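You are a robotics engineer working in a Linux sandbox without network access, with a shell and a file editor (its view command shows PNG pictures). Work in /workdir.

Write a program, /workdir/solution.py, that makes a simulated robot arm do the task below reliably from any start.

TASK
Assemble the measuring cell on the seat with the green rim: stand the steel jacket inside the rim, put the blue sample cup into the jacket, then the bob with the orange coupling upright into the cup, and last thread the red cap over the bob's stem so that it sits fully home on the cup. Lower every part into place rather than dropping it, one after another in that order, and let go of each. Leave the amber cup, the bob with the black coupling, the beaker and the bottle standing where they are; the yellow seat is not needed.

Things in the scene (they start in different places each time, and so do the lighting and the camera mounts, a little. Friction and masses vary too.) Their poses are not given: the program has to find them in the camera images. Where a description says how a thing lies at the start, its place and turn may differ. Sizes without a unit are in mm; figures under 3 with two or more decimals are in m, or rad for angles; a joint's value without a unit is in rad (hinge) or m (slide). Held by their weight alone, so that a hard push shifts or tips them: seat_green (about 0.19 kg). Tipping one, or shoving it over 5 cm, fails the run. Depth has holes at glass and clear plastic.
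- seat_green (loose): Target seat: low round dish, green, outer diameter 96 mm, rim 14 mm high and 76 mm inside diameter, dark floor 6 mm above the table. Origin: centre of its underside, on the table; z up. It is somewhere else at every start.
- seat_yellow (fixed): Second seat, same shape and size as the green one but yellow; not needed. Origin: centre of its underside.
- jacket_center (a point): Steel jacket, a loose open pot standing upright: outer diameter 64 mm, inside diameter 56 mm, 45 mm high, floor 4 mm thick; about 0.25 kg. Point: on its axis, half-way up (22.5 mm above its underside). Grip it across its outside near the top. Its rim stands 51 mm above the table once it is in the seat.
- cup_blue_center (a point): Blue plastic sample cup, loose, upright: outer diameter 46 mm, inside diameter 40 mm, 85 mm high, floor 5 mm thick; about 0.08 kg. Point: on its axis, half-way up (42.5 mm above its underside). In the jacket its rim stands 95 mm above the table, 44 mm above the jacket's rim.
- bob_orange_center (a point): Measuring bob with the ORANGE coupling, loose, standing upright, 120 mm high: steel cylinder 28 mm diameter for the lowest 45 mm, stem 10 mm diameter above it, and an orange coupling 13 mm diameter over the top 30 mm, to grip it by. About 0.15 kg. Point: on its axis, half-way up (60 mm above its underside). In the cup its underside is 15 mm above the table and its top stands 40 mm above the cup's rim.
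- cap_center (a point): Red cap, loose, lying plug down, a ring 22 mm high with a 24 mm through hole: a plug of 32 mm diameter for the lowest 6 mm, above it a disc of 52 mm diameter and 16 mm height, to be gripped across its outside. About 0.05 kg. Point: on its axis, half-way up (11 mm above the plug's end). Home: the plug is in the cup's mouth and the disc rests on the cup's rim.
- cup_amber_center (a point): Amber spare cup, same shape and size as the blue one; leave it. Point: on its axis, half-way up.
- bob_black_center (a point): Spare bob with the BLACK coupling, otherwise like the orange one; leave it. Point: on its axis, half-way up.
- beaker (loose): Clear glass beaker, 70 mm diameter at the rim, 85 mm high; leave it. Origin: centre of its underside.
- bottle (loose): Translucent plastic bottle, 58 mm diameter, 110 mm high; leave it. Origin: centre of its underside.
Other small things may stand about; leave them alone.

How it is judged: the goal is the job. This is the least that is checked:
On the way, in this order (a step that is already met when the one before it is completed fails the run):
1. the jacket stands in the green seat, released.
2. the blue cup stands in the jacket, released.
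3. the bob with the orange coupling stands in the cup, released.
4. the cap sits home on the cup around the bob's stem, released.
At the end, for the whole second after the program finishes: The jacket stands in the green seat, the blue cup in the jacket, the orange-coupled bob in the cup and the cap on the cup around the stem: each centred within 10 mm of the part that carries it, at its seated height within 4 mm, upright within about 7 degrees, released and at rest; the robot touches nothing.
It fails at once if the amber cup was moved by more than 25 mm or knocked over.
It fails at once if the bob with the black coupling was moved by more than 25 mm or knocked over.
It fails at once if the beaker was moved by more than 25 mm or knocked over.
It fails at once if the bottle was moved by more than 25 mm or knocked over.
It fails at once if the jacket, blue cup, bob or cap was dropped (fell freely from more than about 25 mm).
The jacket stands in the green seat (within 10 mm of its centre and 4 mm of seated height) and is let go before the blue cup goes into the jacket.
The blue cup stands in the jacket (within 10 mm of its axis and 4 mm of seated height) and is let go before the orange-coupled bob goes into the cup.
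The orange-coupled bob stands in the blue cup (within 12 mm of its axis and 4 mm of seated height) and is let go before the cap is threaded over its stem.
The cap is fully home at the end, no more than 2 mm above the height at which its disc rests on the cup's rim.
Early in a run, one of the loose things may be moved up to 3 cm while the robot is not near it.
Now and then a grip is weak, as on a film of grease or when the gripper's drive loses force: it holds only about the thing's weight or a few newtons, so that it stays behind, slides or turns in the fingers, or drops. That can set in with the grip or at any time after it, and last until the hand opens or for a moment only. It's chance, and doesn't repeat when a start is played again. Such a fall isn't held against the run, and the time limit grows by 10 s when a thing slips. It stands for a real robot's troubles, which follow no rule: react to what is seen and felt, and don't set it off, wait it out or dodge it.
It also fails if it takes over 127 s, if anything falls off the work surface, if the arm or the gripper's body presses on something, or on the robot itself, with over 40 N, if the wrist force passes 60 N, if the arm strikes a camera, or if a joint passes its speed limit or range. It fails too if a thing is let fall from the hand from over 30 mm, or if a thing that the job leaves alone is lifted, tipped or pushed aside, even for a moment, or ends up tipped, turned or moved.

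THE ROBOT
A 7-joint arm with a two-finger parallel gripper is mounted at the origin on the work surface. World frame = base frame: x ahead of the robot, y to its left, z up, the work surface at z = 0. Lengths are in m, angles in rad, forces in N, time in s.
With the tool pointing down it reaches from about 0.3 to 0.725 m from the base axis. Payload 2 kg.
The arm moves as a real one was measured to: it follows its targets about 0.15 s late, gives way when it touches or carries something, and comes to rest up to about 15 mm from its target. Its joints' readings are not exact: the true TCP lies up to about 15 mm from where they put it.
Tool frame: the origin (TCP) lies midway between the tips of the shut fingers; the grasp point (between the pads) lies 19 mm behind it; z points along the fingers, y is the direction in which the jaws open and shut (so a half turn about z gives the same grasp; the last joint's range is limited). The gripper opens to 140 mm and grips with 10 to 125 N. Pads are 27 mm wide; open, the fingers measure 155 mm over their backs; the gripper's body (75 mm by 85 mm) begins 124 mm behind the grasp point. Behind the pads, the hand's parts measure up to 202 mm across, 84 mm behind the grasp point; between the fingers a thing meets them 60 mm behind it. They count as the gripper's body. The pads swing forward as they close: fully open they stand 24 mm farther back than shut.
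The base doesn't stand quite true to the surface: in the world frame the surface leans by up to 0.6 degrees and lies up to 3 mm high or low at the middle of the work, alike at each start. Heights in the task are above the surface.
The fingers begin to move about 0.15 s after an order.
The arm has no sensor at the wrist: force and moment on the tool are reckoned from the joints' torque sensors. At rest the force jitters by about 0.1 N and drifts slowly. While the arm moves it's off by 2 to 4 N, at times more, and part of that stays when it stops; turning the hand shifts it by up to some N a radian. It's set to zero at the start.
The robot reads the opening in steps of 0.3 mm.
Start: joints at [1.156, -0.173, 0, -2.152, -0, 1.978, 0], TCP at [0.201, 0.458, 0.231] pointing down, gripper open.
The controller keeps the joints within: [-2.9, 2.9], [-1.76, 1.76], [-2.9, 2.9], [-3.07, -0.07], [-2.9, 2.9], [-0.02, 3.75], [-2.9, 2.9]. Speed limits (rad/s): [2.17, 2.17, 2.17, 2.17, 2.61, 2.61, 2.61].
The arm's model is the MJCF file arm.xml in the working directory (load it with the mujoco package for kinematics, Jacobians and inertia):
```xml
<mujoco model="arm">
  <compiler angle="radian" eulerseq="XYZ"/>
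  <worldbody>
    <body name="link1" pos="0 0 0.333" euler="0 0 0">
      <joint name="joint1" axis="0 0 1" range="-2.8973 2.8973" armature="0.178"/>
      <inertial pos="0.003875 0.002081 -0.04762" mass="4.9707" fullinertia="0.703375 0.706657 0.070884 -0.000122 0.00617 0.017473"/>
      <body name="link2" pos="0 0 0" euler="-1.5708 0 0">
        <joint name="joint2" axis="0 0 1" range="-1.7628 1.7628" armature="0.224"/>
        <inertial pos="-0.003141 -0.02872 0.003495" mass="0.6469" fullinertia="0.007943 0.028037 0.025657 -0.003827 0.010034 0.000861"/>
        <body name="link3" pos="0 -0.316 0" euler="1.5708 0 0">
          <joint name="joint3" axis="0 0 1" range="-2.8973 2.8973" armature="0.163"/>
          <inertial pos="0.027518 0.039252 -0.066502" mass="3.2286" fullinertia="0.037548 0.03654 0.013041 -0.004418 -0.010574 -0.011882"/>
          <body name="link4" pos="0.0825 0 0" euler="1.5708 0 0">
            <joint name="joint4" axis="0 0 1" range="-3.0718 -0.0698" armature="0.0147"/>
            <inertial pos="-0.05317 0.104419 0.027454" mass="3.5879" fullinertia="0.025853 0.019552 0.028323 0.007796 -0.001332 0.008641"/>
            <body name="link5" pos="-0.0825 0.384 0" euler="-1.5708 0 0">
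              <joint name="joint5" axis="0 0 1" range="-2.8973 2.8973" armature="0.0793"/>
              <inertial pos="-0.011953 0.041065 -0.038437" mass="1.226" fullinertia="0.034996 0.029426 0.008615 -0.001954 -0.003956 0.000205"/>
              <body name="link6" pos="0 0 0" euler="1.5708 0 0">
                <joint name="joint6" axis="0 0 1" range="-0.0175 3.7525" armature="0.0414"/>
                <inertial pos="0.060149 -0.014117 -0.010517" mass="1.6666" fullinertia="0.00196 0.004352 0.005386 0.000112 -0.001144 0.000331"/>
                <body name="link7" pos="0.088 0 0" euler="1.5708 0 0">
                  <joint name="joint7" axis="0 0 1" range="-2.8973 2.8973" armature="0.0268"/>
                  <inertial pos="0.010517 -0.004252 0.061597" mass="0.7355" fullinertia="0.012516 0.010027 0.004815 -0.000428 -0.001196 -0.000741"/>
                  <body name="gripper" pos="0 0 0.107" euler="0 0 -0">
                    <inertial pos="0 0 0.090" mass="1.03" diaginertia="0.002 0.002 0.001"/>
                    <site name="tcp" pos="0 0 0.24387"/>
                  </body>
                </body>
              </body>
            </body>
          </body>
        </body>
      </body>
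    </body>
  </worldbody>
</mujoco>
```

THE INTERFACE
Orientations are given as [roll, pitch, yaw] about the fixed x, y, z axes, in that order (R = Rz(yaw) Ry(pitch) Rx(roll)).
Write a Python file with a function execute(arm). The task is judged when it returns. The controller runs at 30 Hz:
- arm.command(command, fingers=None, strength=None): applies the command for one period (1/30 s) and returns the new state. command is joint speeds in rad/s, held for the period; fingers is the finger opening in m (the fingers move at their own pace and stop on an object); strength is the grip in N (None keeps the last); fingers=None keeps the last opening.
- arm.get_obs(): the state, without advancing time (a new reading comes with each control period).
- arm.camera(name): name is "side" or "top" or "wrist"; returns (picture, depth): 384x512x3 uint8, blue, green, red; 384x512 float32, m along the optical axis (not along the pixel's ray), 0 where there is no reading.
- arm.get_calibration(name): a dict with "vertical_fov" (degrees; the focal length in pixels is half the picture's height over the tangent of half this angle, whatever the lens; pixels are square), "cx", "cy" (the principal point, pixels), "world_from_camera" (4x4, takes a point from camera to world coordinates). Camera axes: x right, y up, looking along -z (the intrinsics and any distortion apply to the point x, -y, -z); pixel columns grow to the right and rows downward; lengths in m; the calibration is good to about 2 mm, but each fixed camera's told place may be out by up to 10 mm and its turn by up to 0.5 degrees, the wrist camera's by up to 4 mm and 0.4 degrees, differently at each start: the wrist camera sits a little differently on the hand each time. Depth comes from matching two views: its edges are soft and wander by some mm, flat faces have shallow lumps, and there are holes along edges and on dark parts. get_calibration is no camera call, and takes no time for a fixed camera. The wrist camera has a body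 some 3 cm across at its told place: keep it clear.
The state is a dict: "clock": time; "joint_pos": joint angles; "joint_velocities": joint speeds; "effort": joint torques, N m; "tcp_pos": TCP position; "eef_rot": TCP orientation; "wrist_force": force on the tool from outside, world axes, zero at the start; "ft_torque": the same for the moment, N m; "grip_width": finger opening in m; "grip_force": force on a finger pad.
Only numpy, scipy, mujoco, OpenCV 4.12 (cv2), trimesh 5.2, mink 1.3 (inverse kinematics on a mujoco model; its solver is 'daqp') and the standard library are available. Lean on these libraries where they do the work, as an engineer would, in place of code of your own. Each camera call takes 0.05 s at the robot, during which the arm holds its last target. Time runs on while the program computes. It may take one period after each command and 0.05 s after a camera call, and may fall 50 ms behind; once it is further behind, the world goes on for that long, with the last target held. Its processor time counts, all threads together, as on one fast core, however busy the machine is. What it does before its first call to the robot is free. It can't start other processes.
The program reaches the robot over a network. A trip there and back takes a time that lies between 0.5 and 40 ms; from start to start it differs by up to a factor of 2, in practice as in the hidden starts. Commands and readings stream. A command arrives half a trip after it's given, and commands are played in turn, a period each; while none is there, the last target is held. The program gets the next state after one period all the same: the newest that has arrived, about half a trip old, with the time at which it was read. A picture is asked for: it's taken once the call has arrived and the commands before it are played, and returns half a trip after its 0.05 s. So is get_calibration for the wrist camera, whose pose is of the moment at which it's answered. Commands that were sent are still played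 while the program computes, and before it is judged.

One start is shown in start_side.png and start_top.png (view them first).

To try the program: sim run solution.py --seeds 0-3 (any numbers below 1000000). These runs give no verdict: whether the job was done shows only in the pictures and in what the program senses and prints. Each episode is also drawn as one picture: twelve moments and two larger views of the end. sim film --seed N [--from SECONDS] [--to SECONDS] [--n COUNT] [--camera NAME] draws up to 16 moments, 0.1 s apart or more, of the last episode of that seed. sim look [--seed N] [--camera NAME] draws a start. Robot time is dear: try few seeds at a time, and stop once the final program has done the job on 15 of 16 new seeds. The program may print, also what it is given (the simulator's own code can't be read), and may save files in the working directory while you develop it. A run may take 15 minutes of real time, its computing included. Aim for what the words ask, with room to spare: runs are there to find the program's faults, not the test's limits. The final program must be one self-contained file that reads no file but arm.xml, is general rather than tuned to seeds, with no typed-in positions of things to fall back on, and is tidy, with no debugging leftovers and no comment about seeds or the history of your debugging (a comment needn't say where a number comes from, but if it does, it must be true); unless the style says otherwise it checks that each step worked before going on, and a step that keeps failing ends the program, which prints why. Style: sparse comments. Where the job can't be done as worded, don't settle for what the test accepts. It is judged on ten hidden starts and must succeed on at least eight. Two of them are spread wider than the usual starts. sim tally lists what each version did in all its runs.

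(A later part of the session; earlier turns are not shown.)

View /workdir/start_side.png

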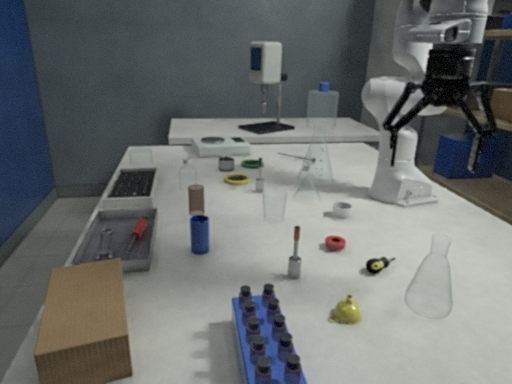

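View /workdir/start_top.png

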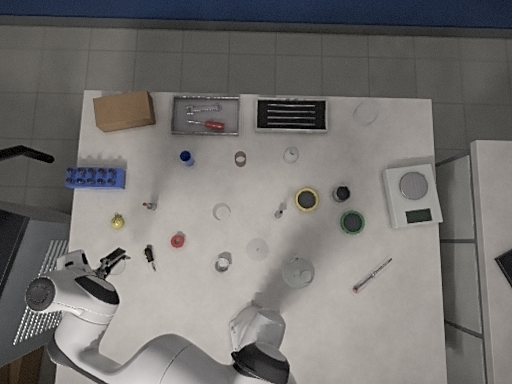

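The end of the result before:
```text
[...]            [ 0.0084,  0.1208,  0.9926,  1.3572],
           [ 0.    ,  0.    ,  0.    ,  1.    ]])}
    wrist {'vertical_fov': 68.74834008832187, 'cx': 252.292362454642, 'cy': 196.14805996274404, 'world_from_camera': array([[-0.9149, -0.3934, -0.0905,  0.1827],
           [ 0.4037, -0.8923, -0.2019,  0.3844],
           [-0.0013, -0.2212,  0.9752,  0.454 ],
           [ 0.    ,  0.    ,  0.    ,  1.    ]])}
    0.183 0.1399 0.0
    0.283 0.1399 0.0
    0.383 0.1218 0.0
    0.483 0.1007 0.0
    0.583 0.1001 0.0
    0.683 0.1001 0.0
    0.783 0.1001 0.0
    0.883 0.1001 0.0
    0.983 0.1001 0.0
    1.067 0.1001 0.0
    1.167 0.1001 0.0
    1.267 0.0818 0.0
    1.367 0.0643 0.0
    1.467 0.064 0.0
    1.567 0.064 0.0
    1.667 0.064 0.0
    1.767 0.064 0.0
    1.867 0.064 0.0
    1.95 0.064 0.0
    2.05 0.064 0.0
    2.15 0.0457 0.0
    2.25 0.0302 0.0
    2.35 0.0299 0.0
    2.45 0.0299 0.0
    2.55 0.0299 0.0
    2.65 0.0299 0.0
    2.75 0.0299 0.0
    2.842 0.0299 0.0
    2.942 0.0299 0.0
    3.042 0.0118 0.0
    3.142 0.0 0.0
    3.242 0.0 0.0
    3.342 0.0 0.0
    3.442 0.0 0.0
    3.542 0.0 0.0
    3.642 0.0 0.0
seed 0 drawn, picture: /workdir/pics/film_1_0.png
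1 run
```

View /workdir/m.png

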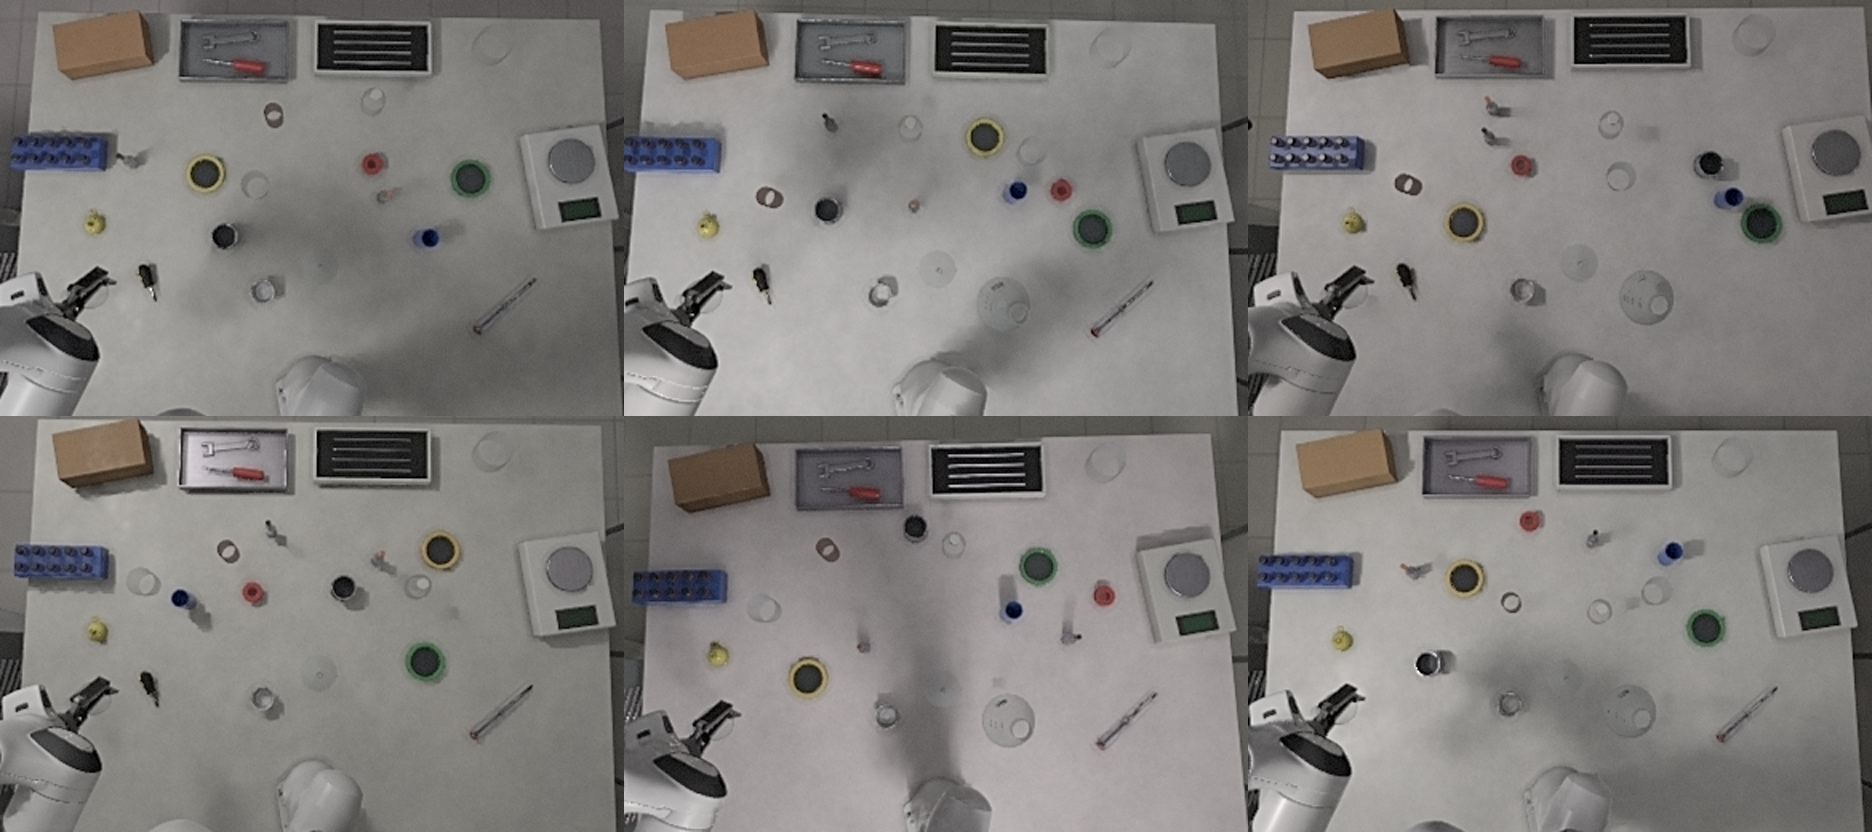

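```bash
cd /workdir; cat > v0.py <<'E'
import pickle,cv2,numpy as np
from scipy.spatial.transform import Rotation as Rt
np.set_printoptions(precision=4,suppress=True)
d=pickle.load(open('data/p0.pkl','rb'))
def cloud(dep,c):
    f=192/np.tan(np.radians(c['vertical_fov'])/2)
    v,u=np.mgrid[:384,:512]
    P=np.stack([(u-c['cx'])/f*dep,-(v-c['cy'])/f*dep,-dep],-1)
    T=c['world_from_camera'];return P@T[:3,:3].T+T[:3,3]
rows=[]
for n in ('side','top','wrist'):
    (im,dep),c=d[n];P=cloud(dep,c)
    h=cv2.applyColorMap(np.clip((P[...,2]+.02)/.14*255,0,255).astype(np.uint8),cv2.COLORMAP_TURBO);h[dep==0]=0
    h2=cv2.applyColorMap(np.clip((P[...,2]+.02)/.04*255,0,255).astype(np.uint8),cv2.COLORMAP_TURBO);h2[dep==0]=0
    rows.append(np.hstack([im,h,h2]))
rows.append(np.hstack([d[w][0] for w in (0.064,0.03,0.0)]))
cv2.imwrite('m.png',np.vstack(rows))
o=d['obs'];R=Rt.from_euler('xyz',o['eef_rot']).as_matrix();T=np.eye(4);T[:3,:3]=R;T[:3,3]=o['tcp_pos']
print(np.linalg.inv(T)@d['wrist'][1]['world_from_camera'])
E
python v0.py
```

View /workdir/m.png

```text
[[ 0.0008 -0.9748 -0.2229 -0.0739]
 [-1.     -0.0005 -0.0014  0.0123]
 [ 0.0013  0.2229 -0.9748 -0.2235]
 [ 0.      0.      0.      1.    ]]
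```

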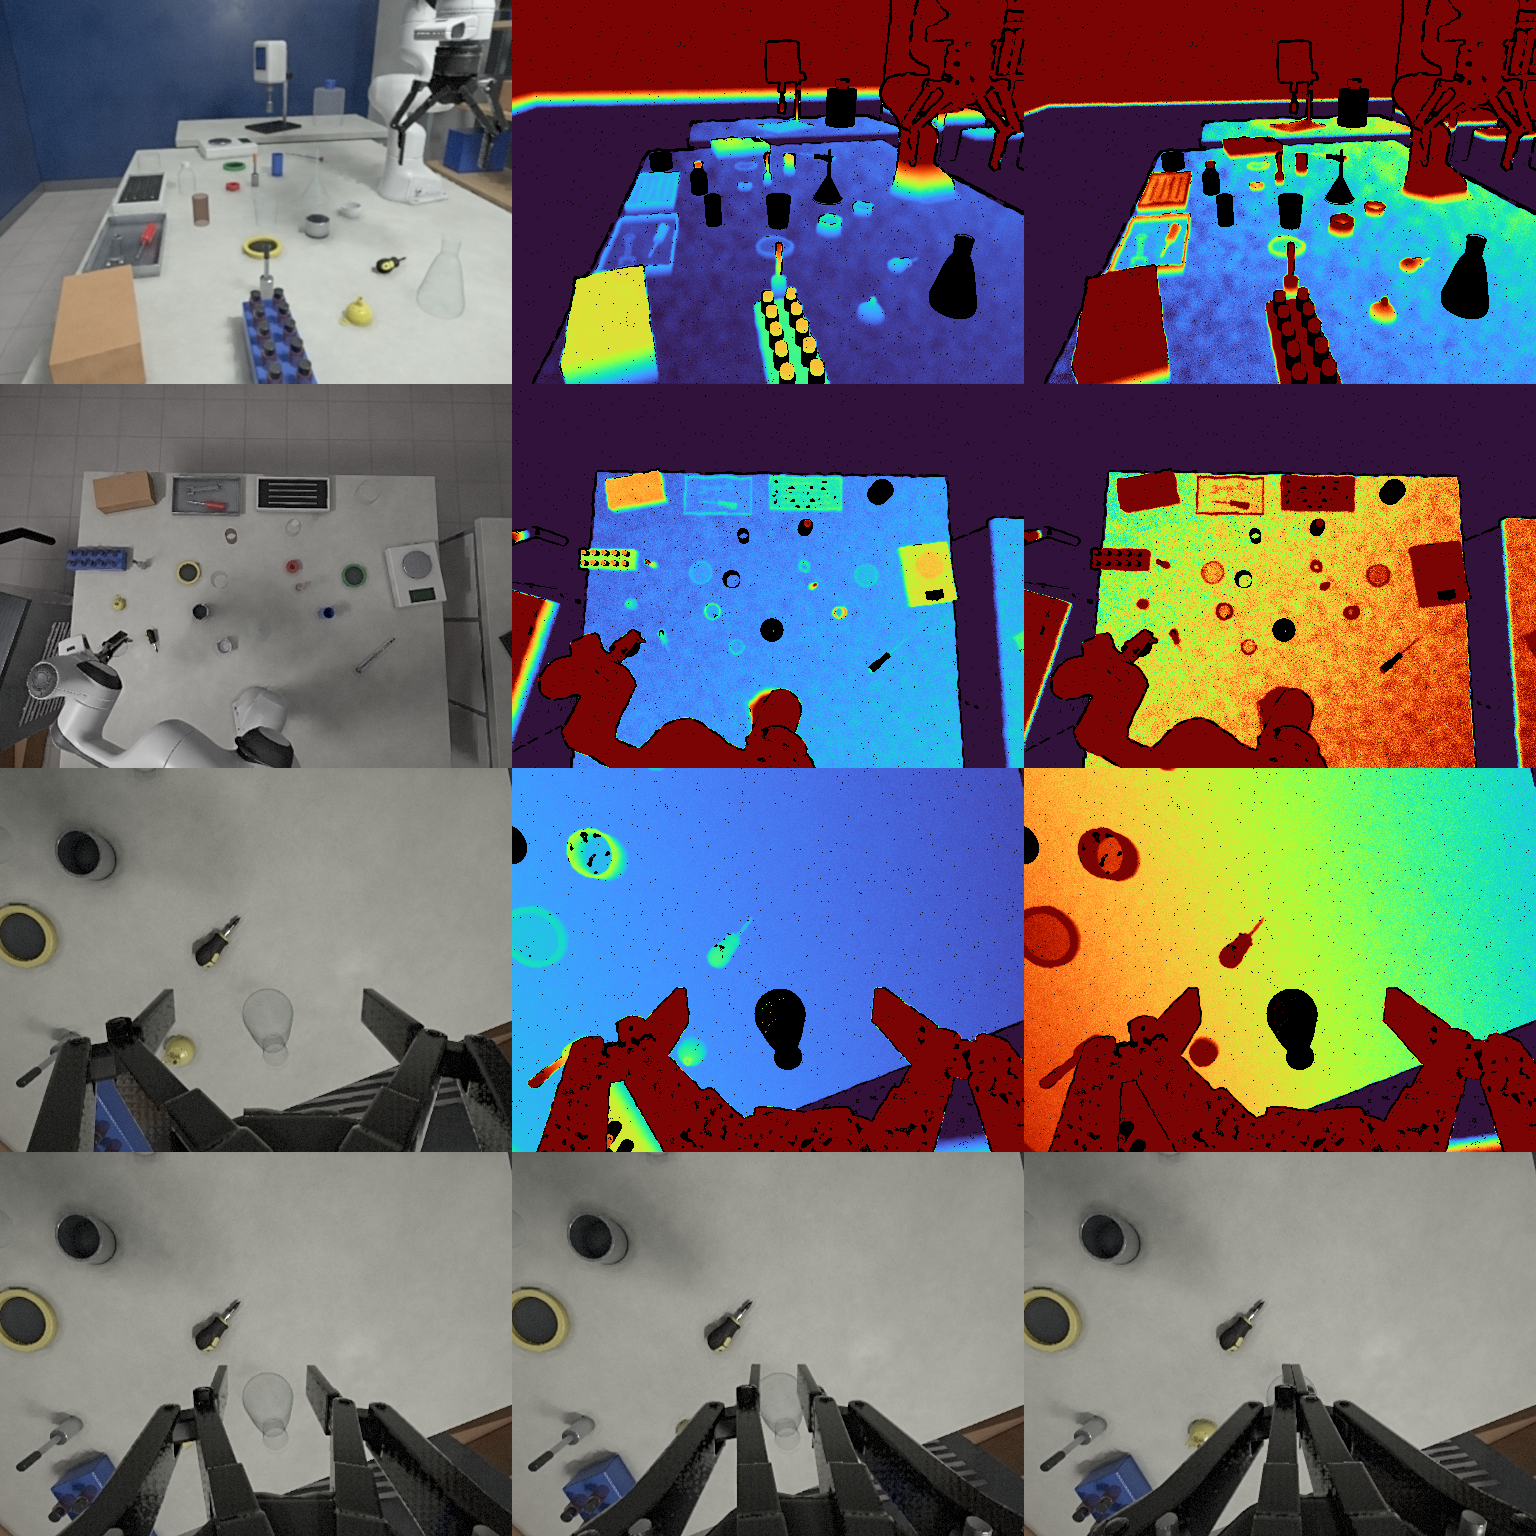

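```bash
cd /workdir; cat > v1.py <<'E'
exec(open('v0.py').read().split('rows=[]')[0])
(im,dep),c=d['top'];P=cloud(dep,c)
for n,(u,v) in dict(seat=(354,191),cup=(328,228),cap=(293,182),bob=(302,202),jacket=(201,227),funnel=(260,246),blackbob=(142,180),bottle=(293,143)).items():
    T=c['world_from_camera'];f=192/np.tan(np.radians(c['vertical_fov'])/2)
    r=T[:3,:3]@np.array([(u-c['cx'])/f,-(v-c['cy'])/f,-1]);p=T[:3,3]+r*(0.04-T[2,3])/r[2];print(n,p)
for w in (0.1,0.064,0.03,0.0):
    Ttc=np.array([[ 0.0008,-0.9748,-0.2229,-0.0739],[-1.,-0.0005,-0.0014,0.0123],[0.0013,0.2229,-0.9748,-0.2235],[0,0,0,1]])
    c=dict(d['wrist'][1]);c['world_from_camera']=Ttc
    dep=d[w][1];P=cloud(dep,c)[(dep>0)&(dep<0.27)]
    print(w)
    for z in np.arange(0.005,-0.16,-0.015):
        Q=P[(P[:,2]<z)&(P[:,2]>z-0.015)&(abs(P[:,1])<.13)]
        if len(Q)>5:print('  ',round(z,3),len(Q),np.percentile(Q[:,0],[2,50,98]),np.percentile(Q[:,1],[.5,99.5]))
E
python v1.py; python -c "
import mink;print([x for x in dir(mink) if x[0]!='_'])"
```

```text
seat [ 0.511  -0.3849  0.04  ]
cup [ 0.3631 -0.2779  0.04  ]
cap [ 0.545  -0.1413  0.04  ]
bob [ 0.465  -0.1765  0.04  ]
jacket [0.3628 0.2218 0.04  ]
funnel [ 0.2909 -0.0103  0.04  ]
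blackbob [0.5474 0.4616 0.04  ]
bottle [ 0.7051 -0.1425  0.04  ]
0.1
   0.005 77 [-0.0075  0.0015  0.0672] [-0.1043  0.0834]
   -0.01 291 [-0.0104 -0.0013  0.0393] [-0.1145  0.065 ]
   -0.025 489 [-0.0105 -0.0016  0.0212] [-0.0634  0.0717]
   -0.04 631 [-0.0107 -0.0017  0.0197] [-0.0851  0.0864]
   -0.055 753 [-0.0107 -0.0021  0.0192] [-0.0955  0.0967]
   -0.07 1015 [-0.0159 -0.008   0.0217] [-0.0971  0.09  ]
   -0.085 3053 [-0.0103 -0.0044  0.0149] [-0.0827  0.0807]
   -0.1 2842 [-0.0097 -0.0087  0.02  ] [-0.0858  0.0786]
   -0.115 4468 [-0.0098 -0.0086  0.0148] [-0.0787  0.0748]
   -0.13 5670 [-0.0143 -0.0084  0.0123] [-0.0707  0.0715]
   -0.145 10439 [-0.0148 -0.0088  0.0025] [-0.0663  0.0675]
   -0.16 3146 [-0.0175 -0.0159 -0.0077] [-0.0564  0.0654]
0.064
   0.005 84 [-0.0104 -0.0018  0.1123] [-0.0732  0.0928]
   -0.01 289 [-0.0108 -0.0042  0.0303] [-0.0561  0.0886]
   -0.025 366 [-0.0107 -0.0036  0.0333] [-0.0467  0.0842]
   -0.04 483 [-0.0108 -0.0038  0.0372] [-0.0851  0.0752]
   -0.055 705 [-0.0109 -0.0035  0.0288] [-0.0685  0.0793]
   -0.07 1394 [-0.0159 -0.0087  0.0217] [-0.0683  0.0725]
   -0.085 2687 [-0.0096 -0.0077  0.018 ] [-0.072   0.0651]
   -0.1 3033 [-0.0097 -0.0085  0.0168] [-0.0685  0.0636]
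   -0.115 4489 [-0.0098 -0.0085  0.014 ] [-0.0645  0.0669]
   -0.13 5568 [-0.0144 -0.0084  0.0123] [-0.0633  0.0633]
   -0.145 10053 [-0.0148 -0.0089  0.0017] [-0.0613  0.0626]
   -0.16 3230 [-0.0175 -0.0159 -0.0078] [-0.0565  0.0631]
0.03
   0.005 90 [-0.0106 -0.0037  0.0389] [-0.1004  0.0241]
   -0.01 205 [-0.0107 -0.0094  0.0474] [-0.1144  0.0834]
   -0.025 270 [-0.0105 -0.0065  0.0422] [-0.0541  0.0715]
   -0.04 341 [-0.0107 -0.0049  0.041 ] [-0.0582  0.1157]
   -0.055 528 [-0.0156 -0.0046  0.0299] [-0.0561  0.052 ]
   -0.07 2000 [-0.0153 -0.0056  0.0155] [-0.0568  0.0483]
   -0.085 2151 [-0.0096 -0.0085  0.0155] [-0.0538  0.0545]
   -0.1 3292 [-0.0096 -0.0083  0.0165] [-0.057   0.0546]
   -0.115 4754 [-0.0098 -0.0083  0.0141] [-0.0562  0.0573]
   -0.13 5865 [-0.0145 -0.0083  0.0127] [-0.0569  0.0581]
   -0.145 10566 [-0.0147 -0.0089  0.0031] [-0.0596  0.0615]
   -0.16 3378 [-0.0176 -0.0159 -0.0076] [-0.0563  0.0622]
0.0
   0.005 50 [-0.0107 -0.01    0.1091] [-0.0258  0.0353]
   -0.01 116 [-0.0107 -0.0102  0.091 ] [-0.0177  0.0519]
   -0.025 164 [-0.0107 -0.0101  0.0839] [-0.0425  0.0687]
   -0.04 203 [-0.0112 -0.0101  0.0245] [-0.0379  0.0263]
   -0.055 396 [-0.0163 -0.0082  0.0344] [-0.0482  0.0459]
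   -0.07 1972 [-0.0156 -0.0078  0.0167] [-0.0319  0.0398]
   -0.085 2076 [-0.0096 -0.0086  0.0145] [-0.0393  0.0395]
   -0.1 3303 [-0.0096 -0.0083  0.0144] [-0.0457  0.0453]
   -0.115 4907 [-0.0097 -0.0083  0.0133] [-0.0513  0.0464]
   -0.13 6245 [-0.0145 -0.0082  0.0117] [-0.0538  0.0516]
   -0.145 10952 [-0.0148 -0.009   0.0031] [-0.0584  0.0606]
   -0.16 3307 [-0.0175 -0.016  -0.0077] [-0.056   0.0608]
['AxisAlignTask', 'CollisionAvoidanceLimit', 'ComTask', 'Configuration', 'ConfigurationLimit', 'Constraint', 'DampingTask', 'DofFreezingTask', 'EqualityConstraintTask', 'FRAME_TO_ENUM', 'FRAME_TO_JAC_FUNC', 'FRAME_TO_POS_ATTR', 'FRAME_TO_XMAT_ATTR', 'FrameTask', 'FreeJointVelocityLimit', 'IntegrationTimestepNotSet', 'InvalidConstraint', 'InvalidDamping', 'InvalidFrame', 'InvalidGain', 'InvalidKeyframe', 'InvalidMocapBody', 'InvalidTarget', 'KineticEnergyRegularizationTask', 'Limit', 'LimitDefinitionError', 'LookAtTask', 'MatrixLieGroup', 'MinkError', 'NoSolutionFound', 'NotWithinConfigurationLimits', 'Objective', 'PostureTask', 'RelativeFrameTask', 'SE3', 'SO3', 'SUPPORTED_FRAMES', 'TargetNotSet', 'Task', 'TaskDefinitionError', 'UnsupportedFrame', 'VelocityLimit', 'build_ik', 'configuration', 'constants', 'custom_configuration_vector', 'exceptions', 'get_body_geom_ids', 'get_body_joint_ids', 'get_freejoint_dims', 'get_subtree_body_ids', 'get_subtree_geom_ids', 'get_subtree_joint_ids', 'lie', 'limits', 'move_mocap_to_frame', 'solve_ik', 'tasks', 'utils']
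```

```bash
cd /workdir; cat > probe1.py <<'E'
import numpy as np, pickle, mujoco, mink
from scipy.spatial.transform import Rotation as Rt
DT=1/30
def down(yaw): return Rt.from_euler('xyz',[np.pi,0,yaw]).as_matrix()
def execute(arm):
    np.set_printoptions(precision=4,suppress=True,linewidth=150)
    m=mujoco.MjModel.from_xml_path('arm.xml');cfg=mink.Configuration(m)
    task=mink.FrameTask('tcp','site',1.0,0.5,lm_damping=1e-4);post=mink.PostureTask(m,np.array([0,0,.02,0,0,0,0])+1e-3)
    o=arm.get_obs();q=o['joint_pos'].copy();cfg.update(q)
    log=[];shots=[];S=dict(qt=q.copy(),p=o['tcp_pos'].copy(),yaw=o['eef_rot'][2],off=np.zeros(7),qd=q.copy())
    def step(qd,ki=0,**k):
        o=arm.get_obs()
        S['off']+=ki*DT*(qd-o['joint_pos'])
        v=(qd+S['off']-S['qt'])/DT;S['qt']=S['qt']+v*DT
        o=arm.command(v,**k);log.append(dict(o,qt=S['qt'].copy(),qd=qd.copy(),pd=S['p'].copy()))
    def move(p,yaw,T):
        p0,y0=S['p'].copy(),S['yaw'];n=int(T*30)
        for i in range(1,n+1):
            s=i/n;s=s**3*(10-15*s+6*s*s)
            S['p']=p0+(np.array(p)-p0)*s;S['yaw']=y0+(yaw-y0)*s
            task.set_target(mink.SE3.from_rotation_and_translation(mink.SO3.from_matrix(down(S['yaw'])),S['p']))
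            for _ in range(2):
                t=cfg.q.copy();t[2]=0;post.set_target(t)
                cfg.integrate_inplace(mink.solve_ik(cfg,[task,post],1.,'daqp',damping=1e-6),1.)
            S['qd']=cfg.q.copy();step(S['qd'])
    def hold(T,ki=0,**k):
        for i in range(int(T*30)):step(S['qd'],ki,**k)
    def shot(tag,n='wrist'):
        shots.append((tag,arm.camera(n),arm.get_calibration(n),arm.get_obs()))
    shot('top','top');shot('side','side');shot('start')
    hold(1.1,fingers=0.0);shot('shut');hold(.1,fingers=0.09)
    for nm,(x,y) in dict(jacket=(.3628,.2218),cap=(.545,-.1413),bob=(.465,-.1765),cup=(.3631,-.2779),seat=(.511,-.3849)).items():
        a=np.arctan2(y,x)
        move([x,y,.2],a,1.6);hold(.7);shot(nm+'_hi');print(nm,(arm.get_obs()['tcp_pos']-S['p'])*1e3,arm.get_obs()['wrist_force'])
        hold(1.0,3);print('  ',(arm.get_obs()['tcp_pos']-S['p'])*1e3,S['off'])
        z=dict(jacket=.08,cap=.13,bob=.15,cup=.115,seat=.06)[nm]
        move([x,y,z],a,1.0);hold(.5);print('  ',(arm.get_obs()['tcp_pos']-S['p'])*1e3,arm.get_obs()['wrist_force']);shot(nm+'_lo')
        if nm in('jacket','seat'):
            move([x,y,z],a+1.5,1.3);hold(.5);shot(nm+'_rot')
        move([x,y,.2],a,1.3 if nm in('jacket','seat') else .8)
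    pickle.dump((log,shots),open('data/p1.pkl','wb'))
E
sim run probe1.py --seeds 0; python -c "import matplotlib"
```

```text
seed 0: ran (35.92 s)
  peaks (forces smoothed over 0.04 s; joint_speed as a share of its limit): {'wrist_N': 1.77, 'joint_speed': 0.79}
  printed:
    jacket [-3.4531  0.4027 -0.9332] [ 3.1808 -0.6475 -0.8769]
       [-0.1184 -0.3882  0.2843] [-0.0229 -0.023   0.0214 -0.0232 -0.      0.0286 -0.    ]
       [-1.4845 -1.3329  1.9377] [ 2.1874 -1.4755 -0.3958]
    cap [ 5.563  -1.6491  3.2681] [ 2.6381 -6.4437 -2.4892]
       [ 0.6042 -0.3441 -0.3657] [-0.0168  0.0168  0.0163  0.0298 -0.     -0.0383  0.0132]
       [-6.0422  1.4054  0.7692] [ 3.4177 -5.095   0.4696]
    bob [0.0407 0.7335 0.1067] [ 6.0619 -6.4712 -2.077 ]
       [-0.3981  0.3116  0.2547] [-0.0147 -0.022   0.0113 -0.0258 -0.0001  0.0316  0.007 ]
       [-2.5324  1.071   2.8441] [ 4.5164 -5.3234  1.2233]
    cup [ 6.5555 -5.4238 -1.8648] [ 5.6503 -6.4545 -0.5471]
       [-1.1051  1.1458  1.4578] [-0.0177 -0.004   0.0154  0.0108 -0.0001 -0.0323  0.0008]
       [-7.0203  5.6521  3.8132] [ 3.0316 -7.6125 -0.0828]
    seat [-4.7127  1.4945  4.1667] [ 3.5705 -7.4353 -1.5211]
       [1.1954 0.1455 0.0427] [ 0.0016  0.0191 -0.0009  0.0342 -0.0001 -0.0369 -0.0053]
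       [-2.644   3.5333 -2.1605] [ 3.0716 -8.2963  0.1517]
seed 0 drawn, picture: /workdir/pics/film_2_0.png
1 run
Traceback (most recent call last):
  File "<string>", line 1, in <module>
    import matplotlib
ModuleNotFoundError: No module named 'matplotlib'
```

```bash
cd /workdir; cat > plot.py <<'E'
import cv2,numpy as np
COL=[(0,0,255),(0,160,0),(255,0,0),(0,160,200),(200,0,200),(200,160,0),(0,0,0)]
def plot(t,Y,title,W=1600,H=200):
    Y=np.asarray(Y,float).reshape(len(t),-1);im=np.full((H,W,3),255,np.uint8);lo,hi=Y.min(),Y.max()+1e-9
    X=(t-t[0])/(t[-1]-t[0])*(W-1)
    for s in range(int(t[0])+1,int(t[-1])+1):
        x=int((s-t[0])/(t[-1]-t[0])*(W-1));cv2.line(im,(x,0),(x,H),(230,230,230));cv2.putText(im,str(s),(x,H-2),0,.3,(0,0,0))
    y0=int((hi)/(hi-lo)*(H-1));cv2.line(im,(0,y0),(W,y0),(150,150,150))
    for k in range(Y.shape[1]):
        cv2.polylines(im,[np.c_[X,(hi-Y[:,k])/(hi-lo)*(H-1)].astype(np.int32)],False,COL[k],1,cv2.LINE_AA)
    cv2.putText(im,f'{title} [{lo:.4f},{hi:.4f}]',(5,14),0,.5,(0,0,0));cv2.line(im,(0,H-1),(W,H-1),(0,0,0));return im
E
cat > v2.py <<'E'
import pickle;from plot import *
log,shots=pickle.load(open('data/p1.pkl','rb'))
g=lambda k:np.array([l[k] for l in log]);t=g('clock')
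r=[plot(t,g('qt')[:,j]-g('joint_pos')[:,j],f'qt-q {j+1}',H=130) for j in range(7)]
r+=[plot(t,g('joint_velocities'),'v'),plot(t,np.clip(g('tcp_pos')-g('pd'),-.01,.01),'perr'),plot(t,g('wrist_force'),'F')]
cv2.imwrite('m.png',np.vstack(r))
ims=[s[1][0] for s in shots[3:]]+[shots[0][1][0]]*3
cv2.imwrite('m2.png',np.vstack([np.hstack(ims[i:i+4]) for i in range(0,16,4)]))
E
python v2.py
```

View /workdir/m.png

View /workdir/m2.png

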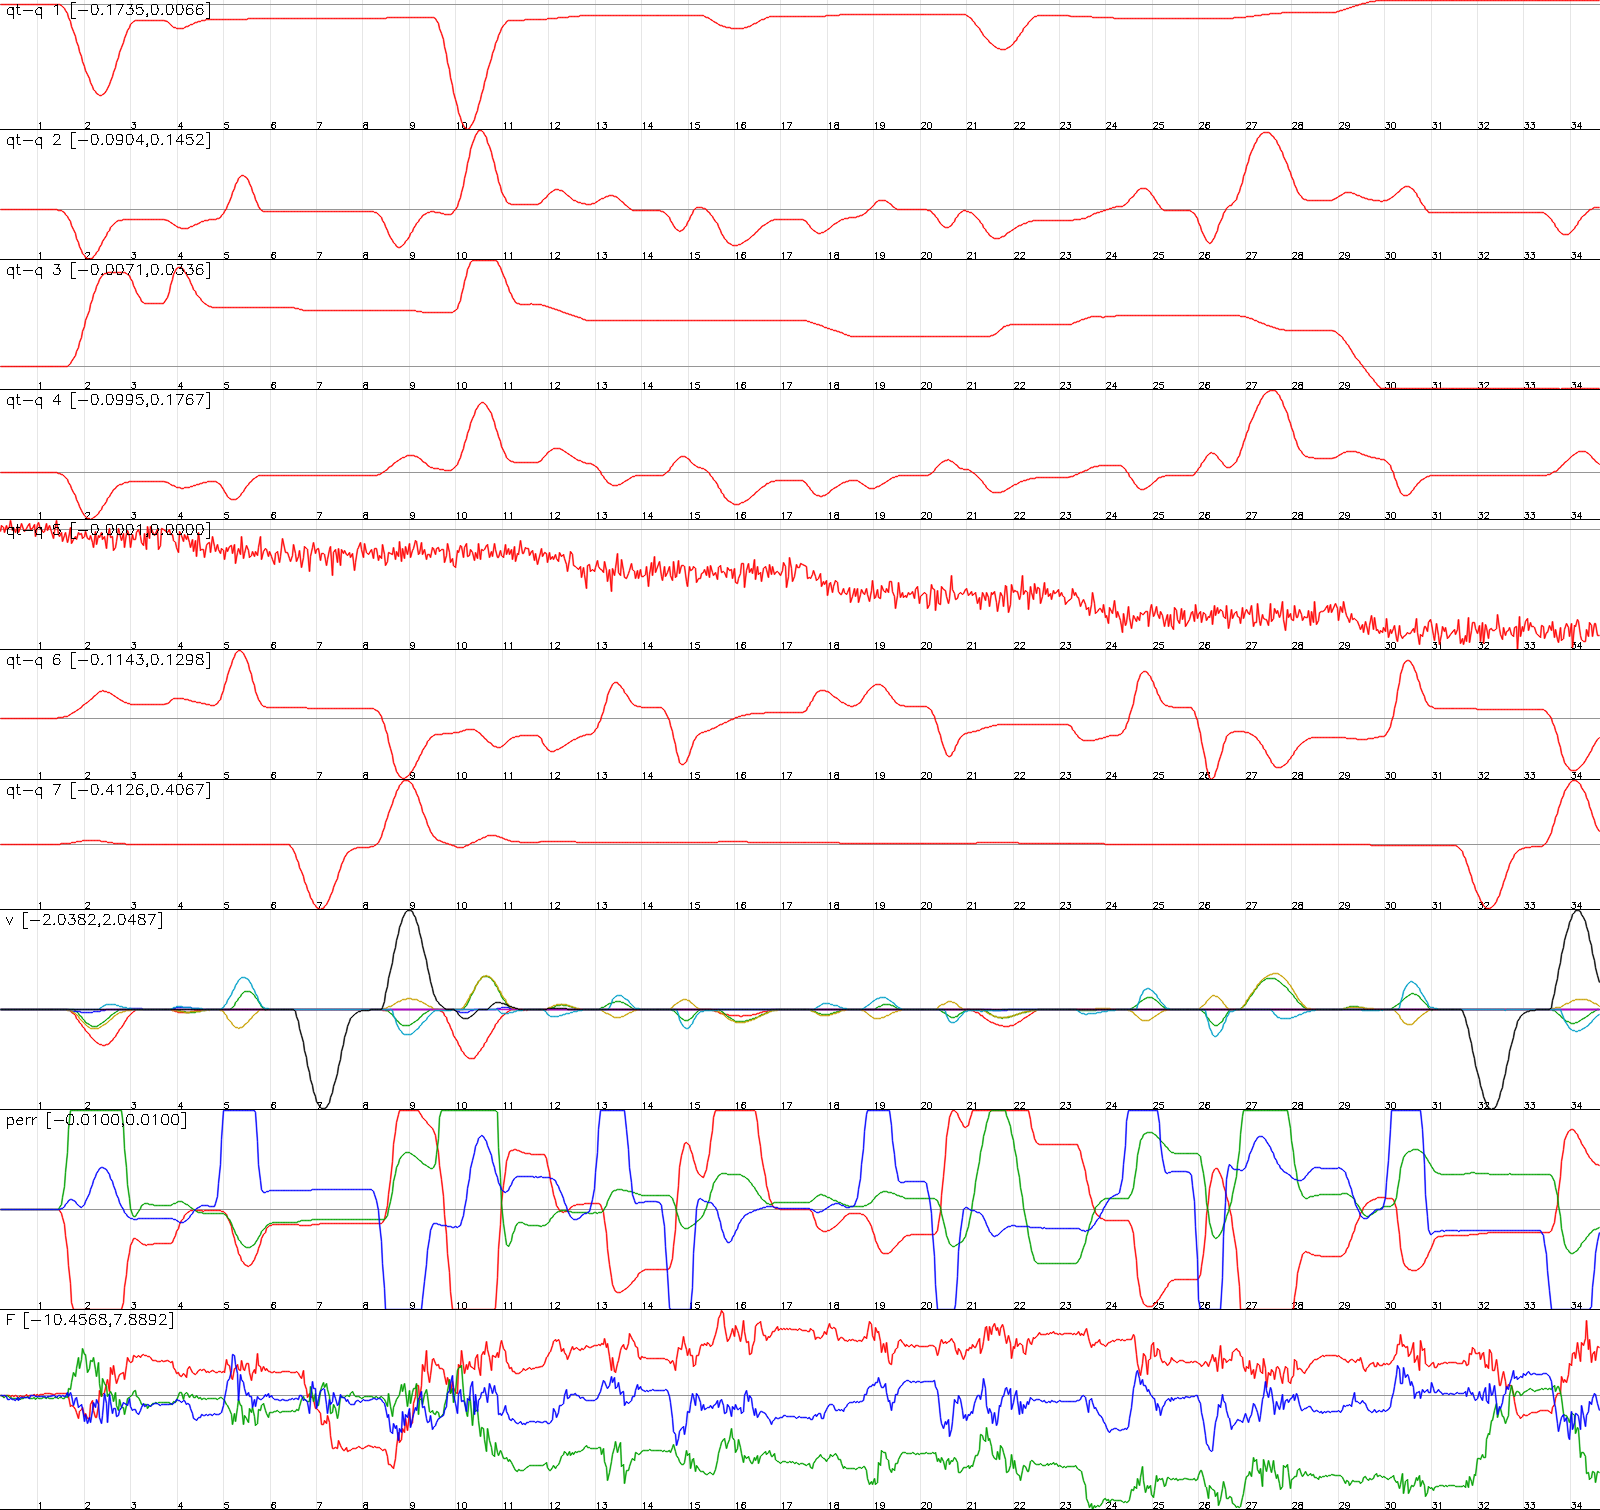

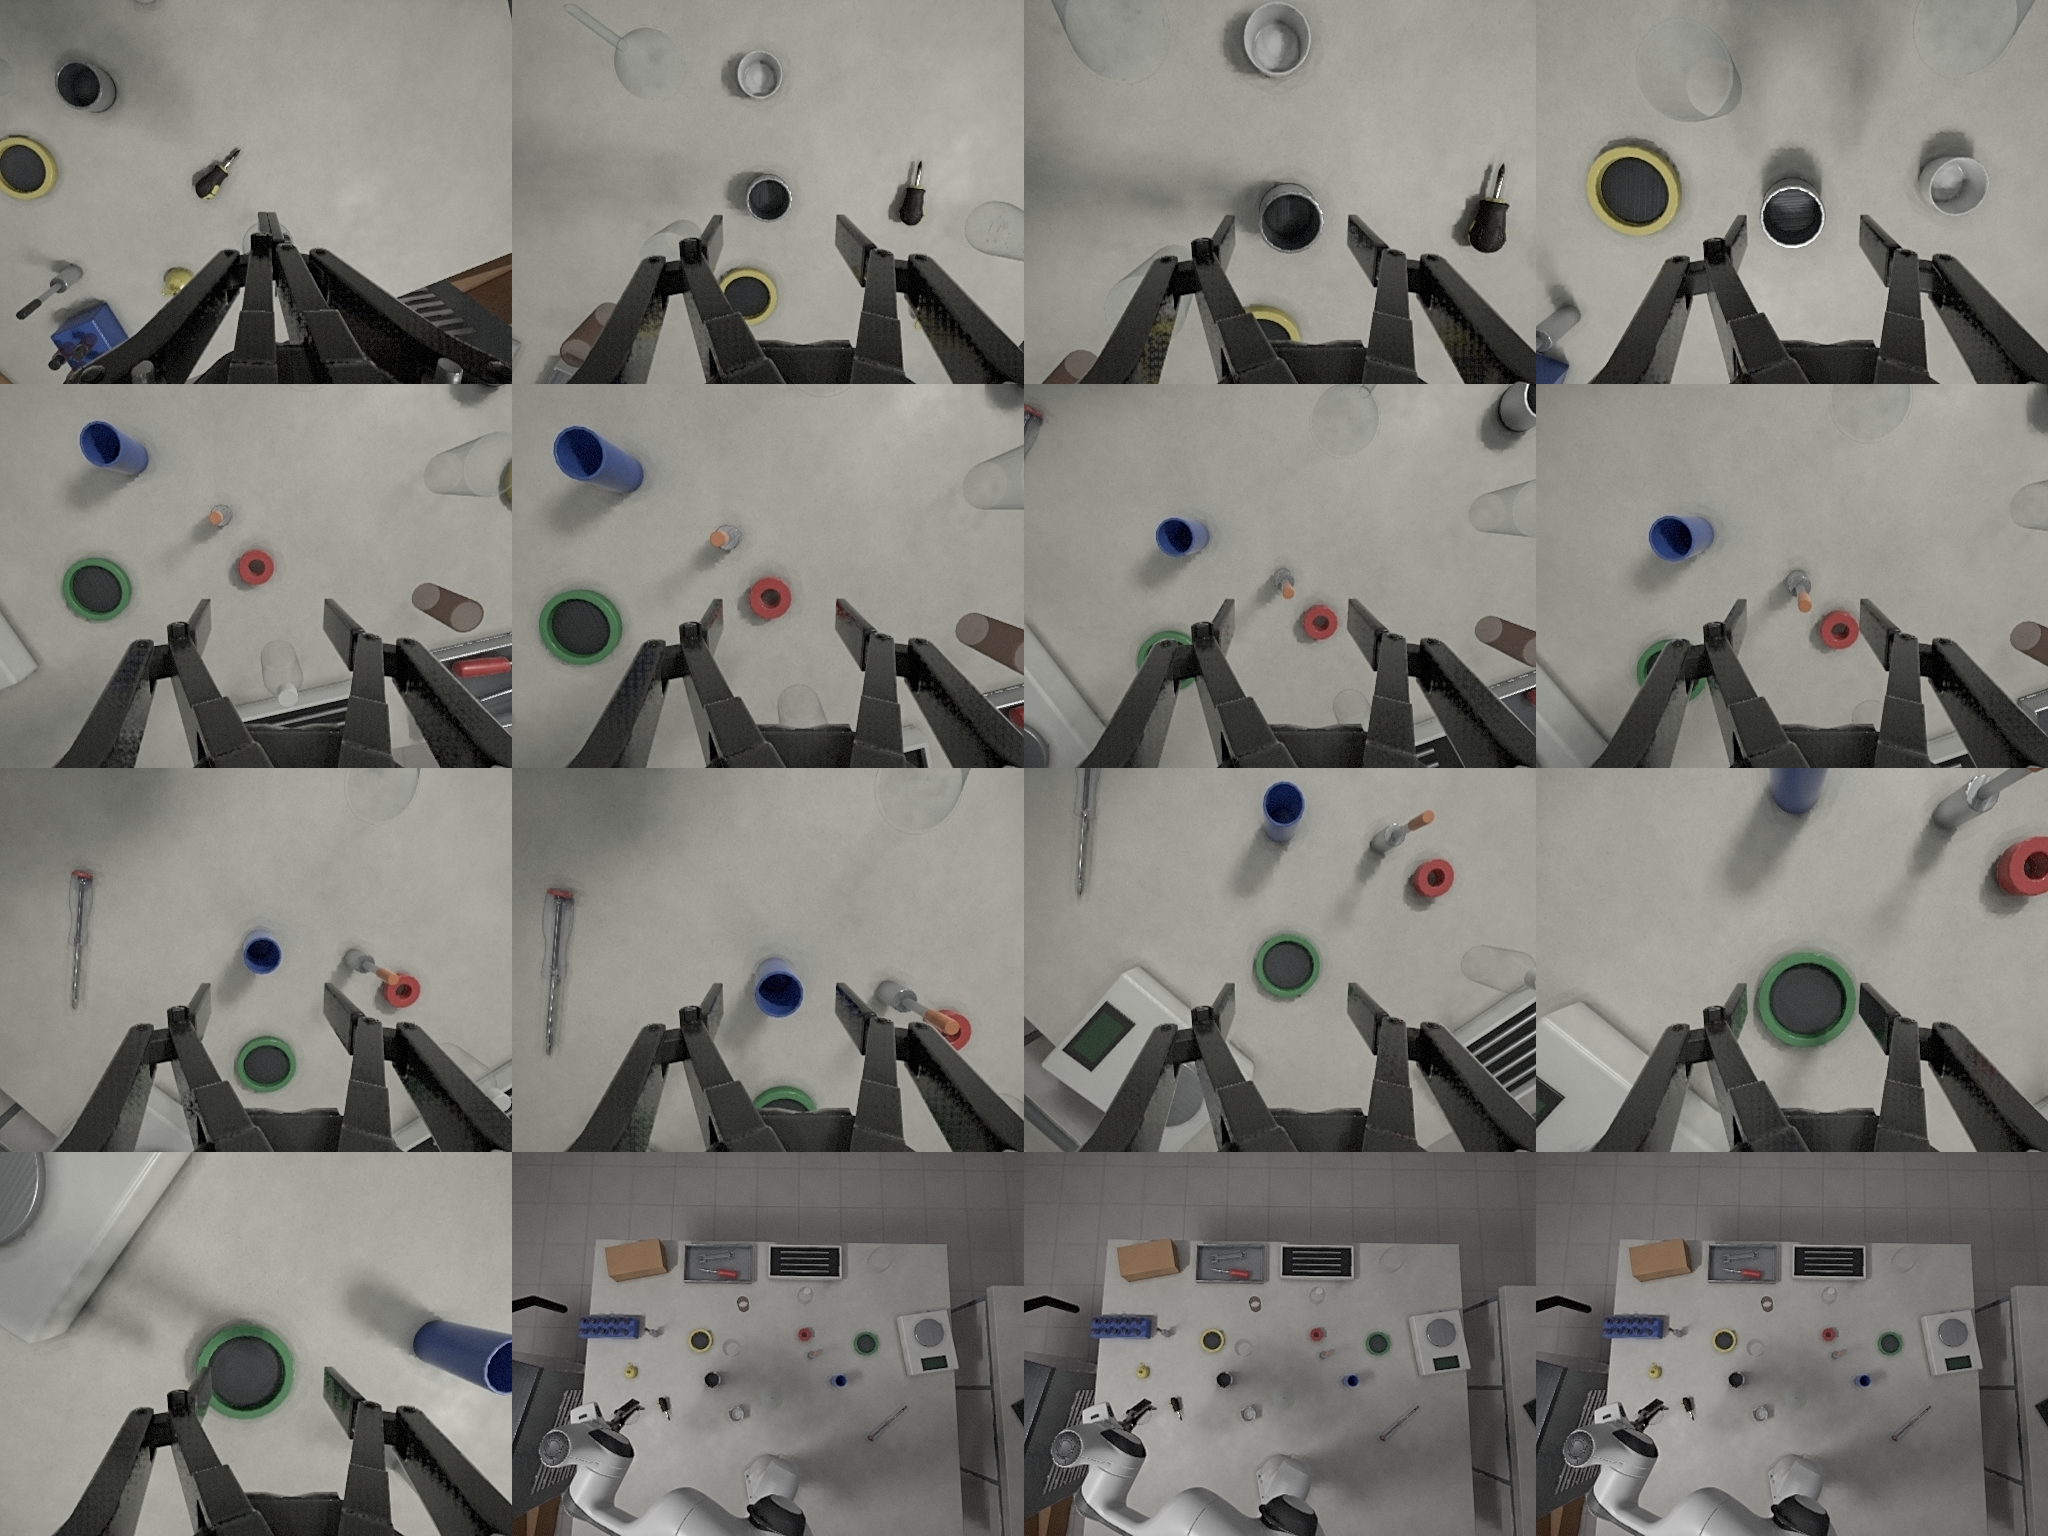

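```bash
cd /workdir; cat > v3.py <<'E'
import pickle;from plot import *
np.set_printoptions(precision=4,suppress=True,linewidth=150)
log,shots=pickle.load(open('data/p1.pkl','rb'))
g=lambda k:np.array([l[k] for l in log]);t=g('clock');qt=g('qt');q=g('joint_pos');v=g('joint_velocities')
print(np.unique(np.round(np.diff(t),3),return_counts=True))
ims=[]
for j in (0,1,2,3,5,6):
    best=[]
    for d in np.arange(0,.2,.0167):
        e=np.interp(t-d,t,qt[:,j])-q[:,j];m=abs(v[:,j])>.015
        a=np.gradient(v[:,j],t)
        A=np.c_[v[:,j],np.sign(v[:,j]),np.ones(len(t)),a][m];c,*_=np.linalg.lstsq(A,e[m],rcond=None)
        best.append((np.std(A@c-e[m]),d,c))
    for b in best[:7:2]:print(j+1,b)
    e=np.interp(t-.033,t,qt[:,j])-q[:,j]
    im=np.full((500,600,3),255,np.uint8);cv2.line(im,(300,0),(300,500),(200,200,200));cv2.line(im,(0,250),(600,250),(200,200,200))
    for k in range(-6,7):cv2.line(im,(290,250+k*40),(310,250+k*40),(0,0,0))
    cv2.polylines(im,[np.c_[300+v[:,j]*1500,250-e*4000].astype(np.int32)],False,(0,0,255),1,cv2.LINE_AA);ims.append(im)
cv2.imwrite('m.png',np.vstack([np.hstack(ims[:3]),np.hstack(ims[3:])]))
E
python v3.py
```

View /workdir/m.png

```text
(array([0.033, 0.083, 0.092]), array([1000,   11,    2]))
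1 (np.float64(0.0045955967127578184), np.float64(0.0), array([ 0.1505,  0.0087, -0.0087,  0.0096]))
1 (np.float64(0.0044025980584357916), np.float64(0.0334), array([ 0.1195,  0.0084, -0.0084,  0.0053]))
1 (np.float64(0.004362914347671412), np.float64(0.0668), array([ 0.0874,  0.0082, -0.0082,  0.002 ]))
1 (np.float64(0.0043959243662521795), np.float64(0.1002), array([ 0.0545,  0.008 , -0.008 , -0.0003]))
2 (np.float64(0.013024549670697383), np.float64(0.0), array([ 0.1744,  0.0108, -0.0024,  0.0189]))
2 (np.float64(0.012250931053983513), np.float64(0.0334), array([ 0.1495,  0.0101, -0.0028,  0.0147]))
2 (np.float64(0.011701639078744209), np.float64(0.0668), array([ 0.1228,  0.0095, -0.0032,  0.0111]))
2 (np.float64(0.011318585083270527), np.float64(0.1002), array([ 0.0946,  0.0091, -0.0035,  0.008 ]))
3 (np.float64(0.005181902761985365), np.float64(0.0), array([0.0257, 0.0032, 0.0226, 0.0274]))
3 (np.float64(0.005198453302744907), np.float64(0.0334), array([0.0131, 0.0035, 0.0223, 0.0265]))
3 (np.float64(0.005244741757445802), np.float64(0.0668), array([-0.0014,  0.0038,  0.022 ,  0.0257]))
3 (np.float64(0.005325323263088412), np.float64(0.1002), array([-0.0177,  0.0042,  0.0217,  0.0249]))
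4 (np.float64(0.014034980755752583), np.float64(0.0), array([0.1957, 0.0104, 0.0014, 0.0113]))
4 (np.float64(0.013884346487573501), np.float64(0.0334), array([0.1673, 0.0097, 0.0012, 0.0065]))
4 (np.float64(0.013905349275238982), np.float64(0.0668), array([0.1372, 0.009 , 0.001 , 0.0024]))
4 (np.float64(0.014036076919957747), np.float64(0.1002), array([ 0.1058,  0.0084,  0.0009, -0.0008]))
6 (np.float64(0.007938374604213533), np.float64(0.0), array([ 0.1401,  0.0309, -0.0032,  0.0114]))
6 (np.float64(0.00777731805063578), np.float64(0.0334), array([ 0.1138,  0.0306, -0.0035,  0.0078]))
6 (np.float64(0.007888474673469148), np.float64(0.0668), array([ 0.085 ,  0.0304, -0.0036,  0.0046]))
6 (np.float64(0.00817769172895561), np.float64(0.1002), array([ 0.0541,  0.0302, -0.0037,  0.0018]))
7 (np.float64(0.009910559455810162), np.float64(0.0), array([ 0.1902,  0.0145, -0.0003,  0.0122]))
7 (np.float64(0.008749142389284583), np.float64(0.0334), array([0.16  , 0.0128, 0.    , 0.0065]))
7 (np.float64(0.008372253026019813), np.float64(0.0668), array([0.1278, 0.0123, 0.0001, 0.0018]))
7 (np.float64(0.008347477483205998), np.float64(0.1002), array([ 0.0941,  0.0126,  0.0001, -0.0019]))
```

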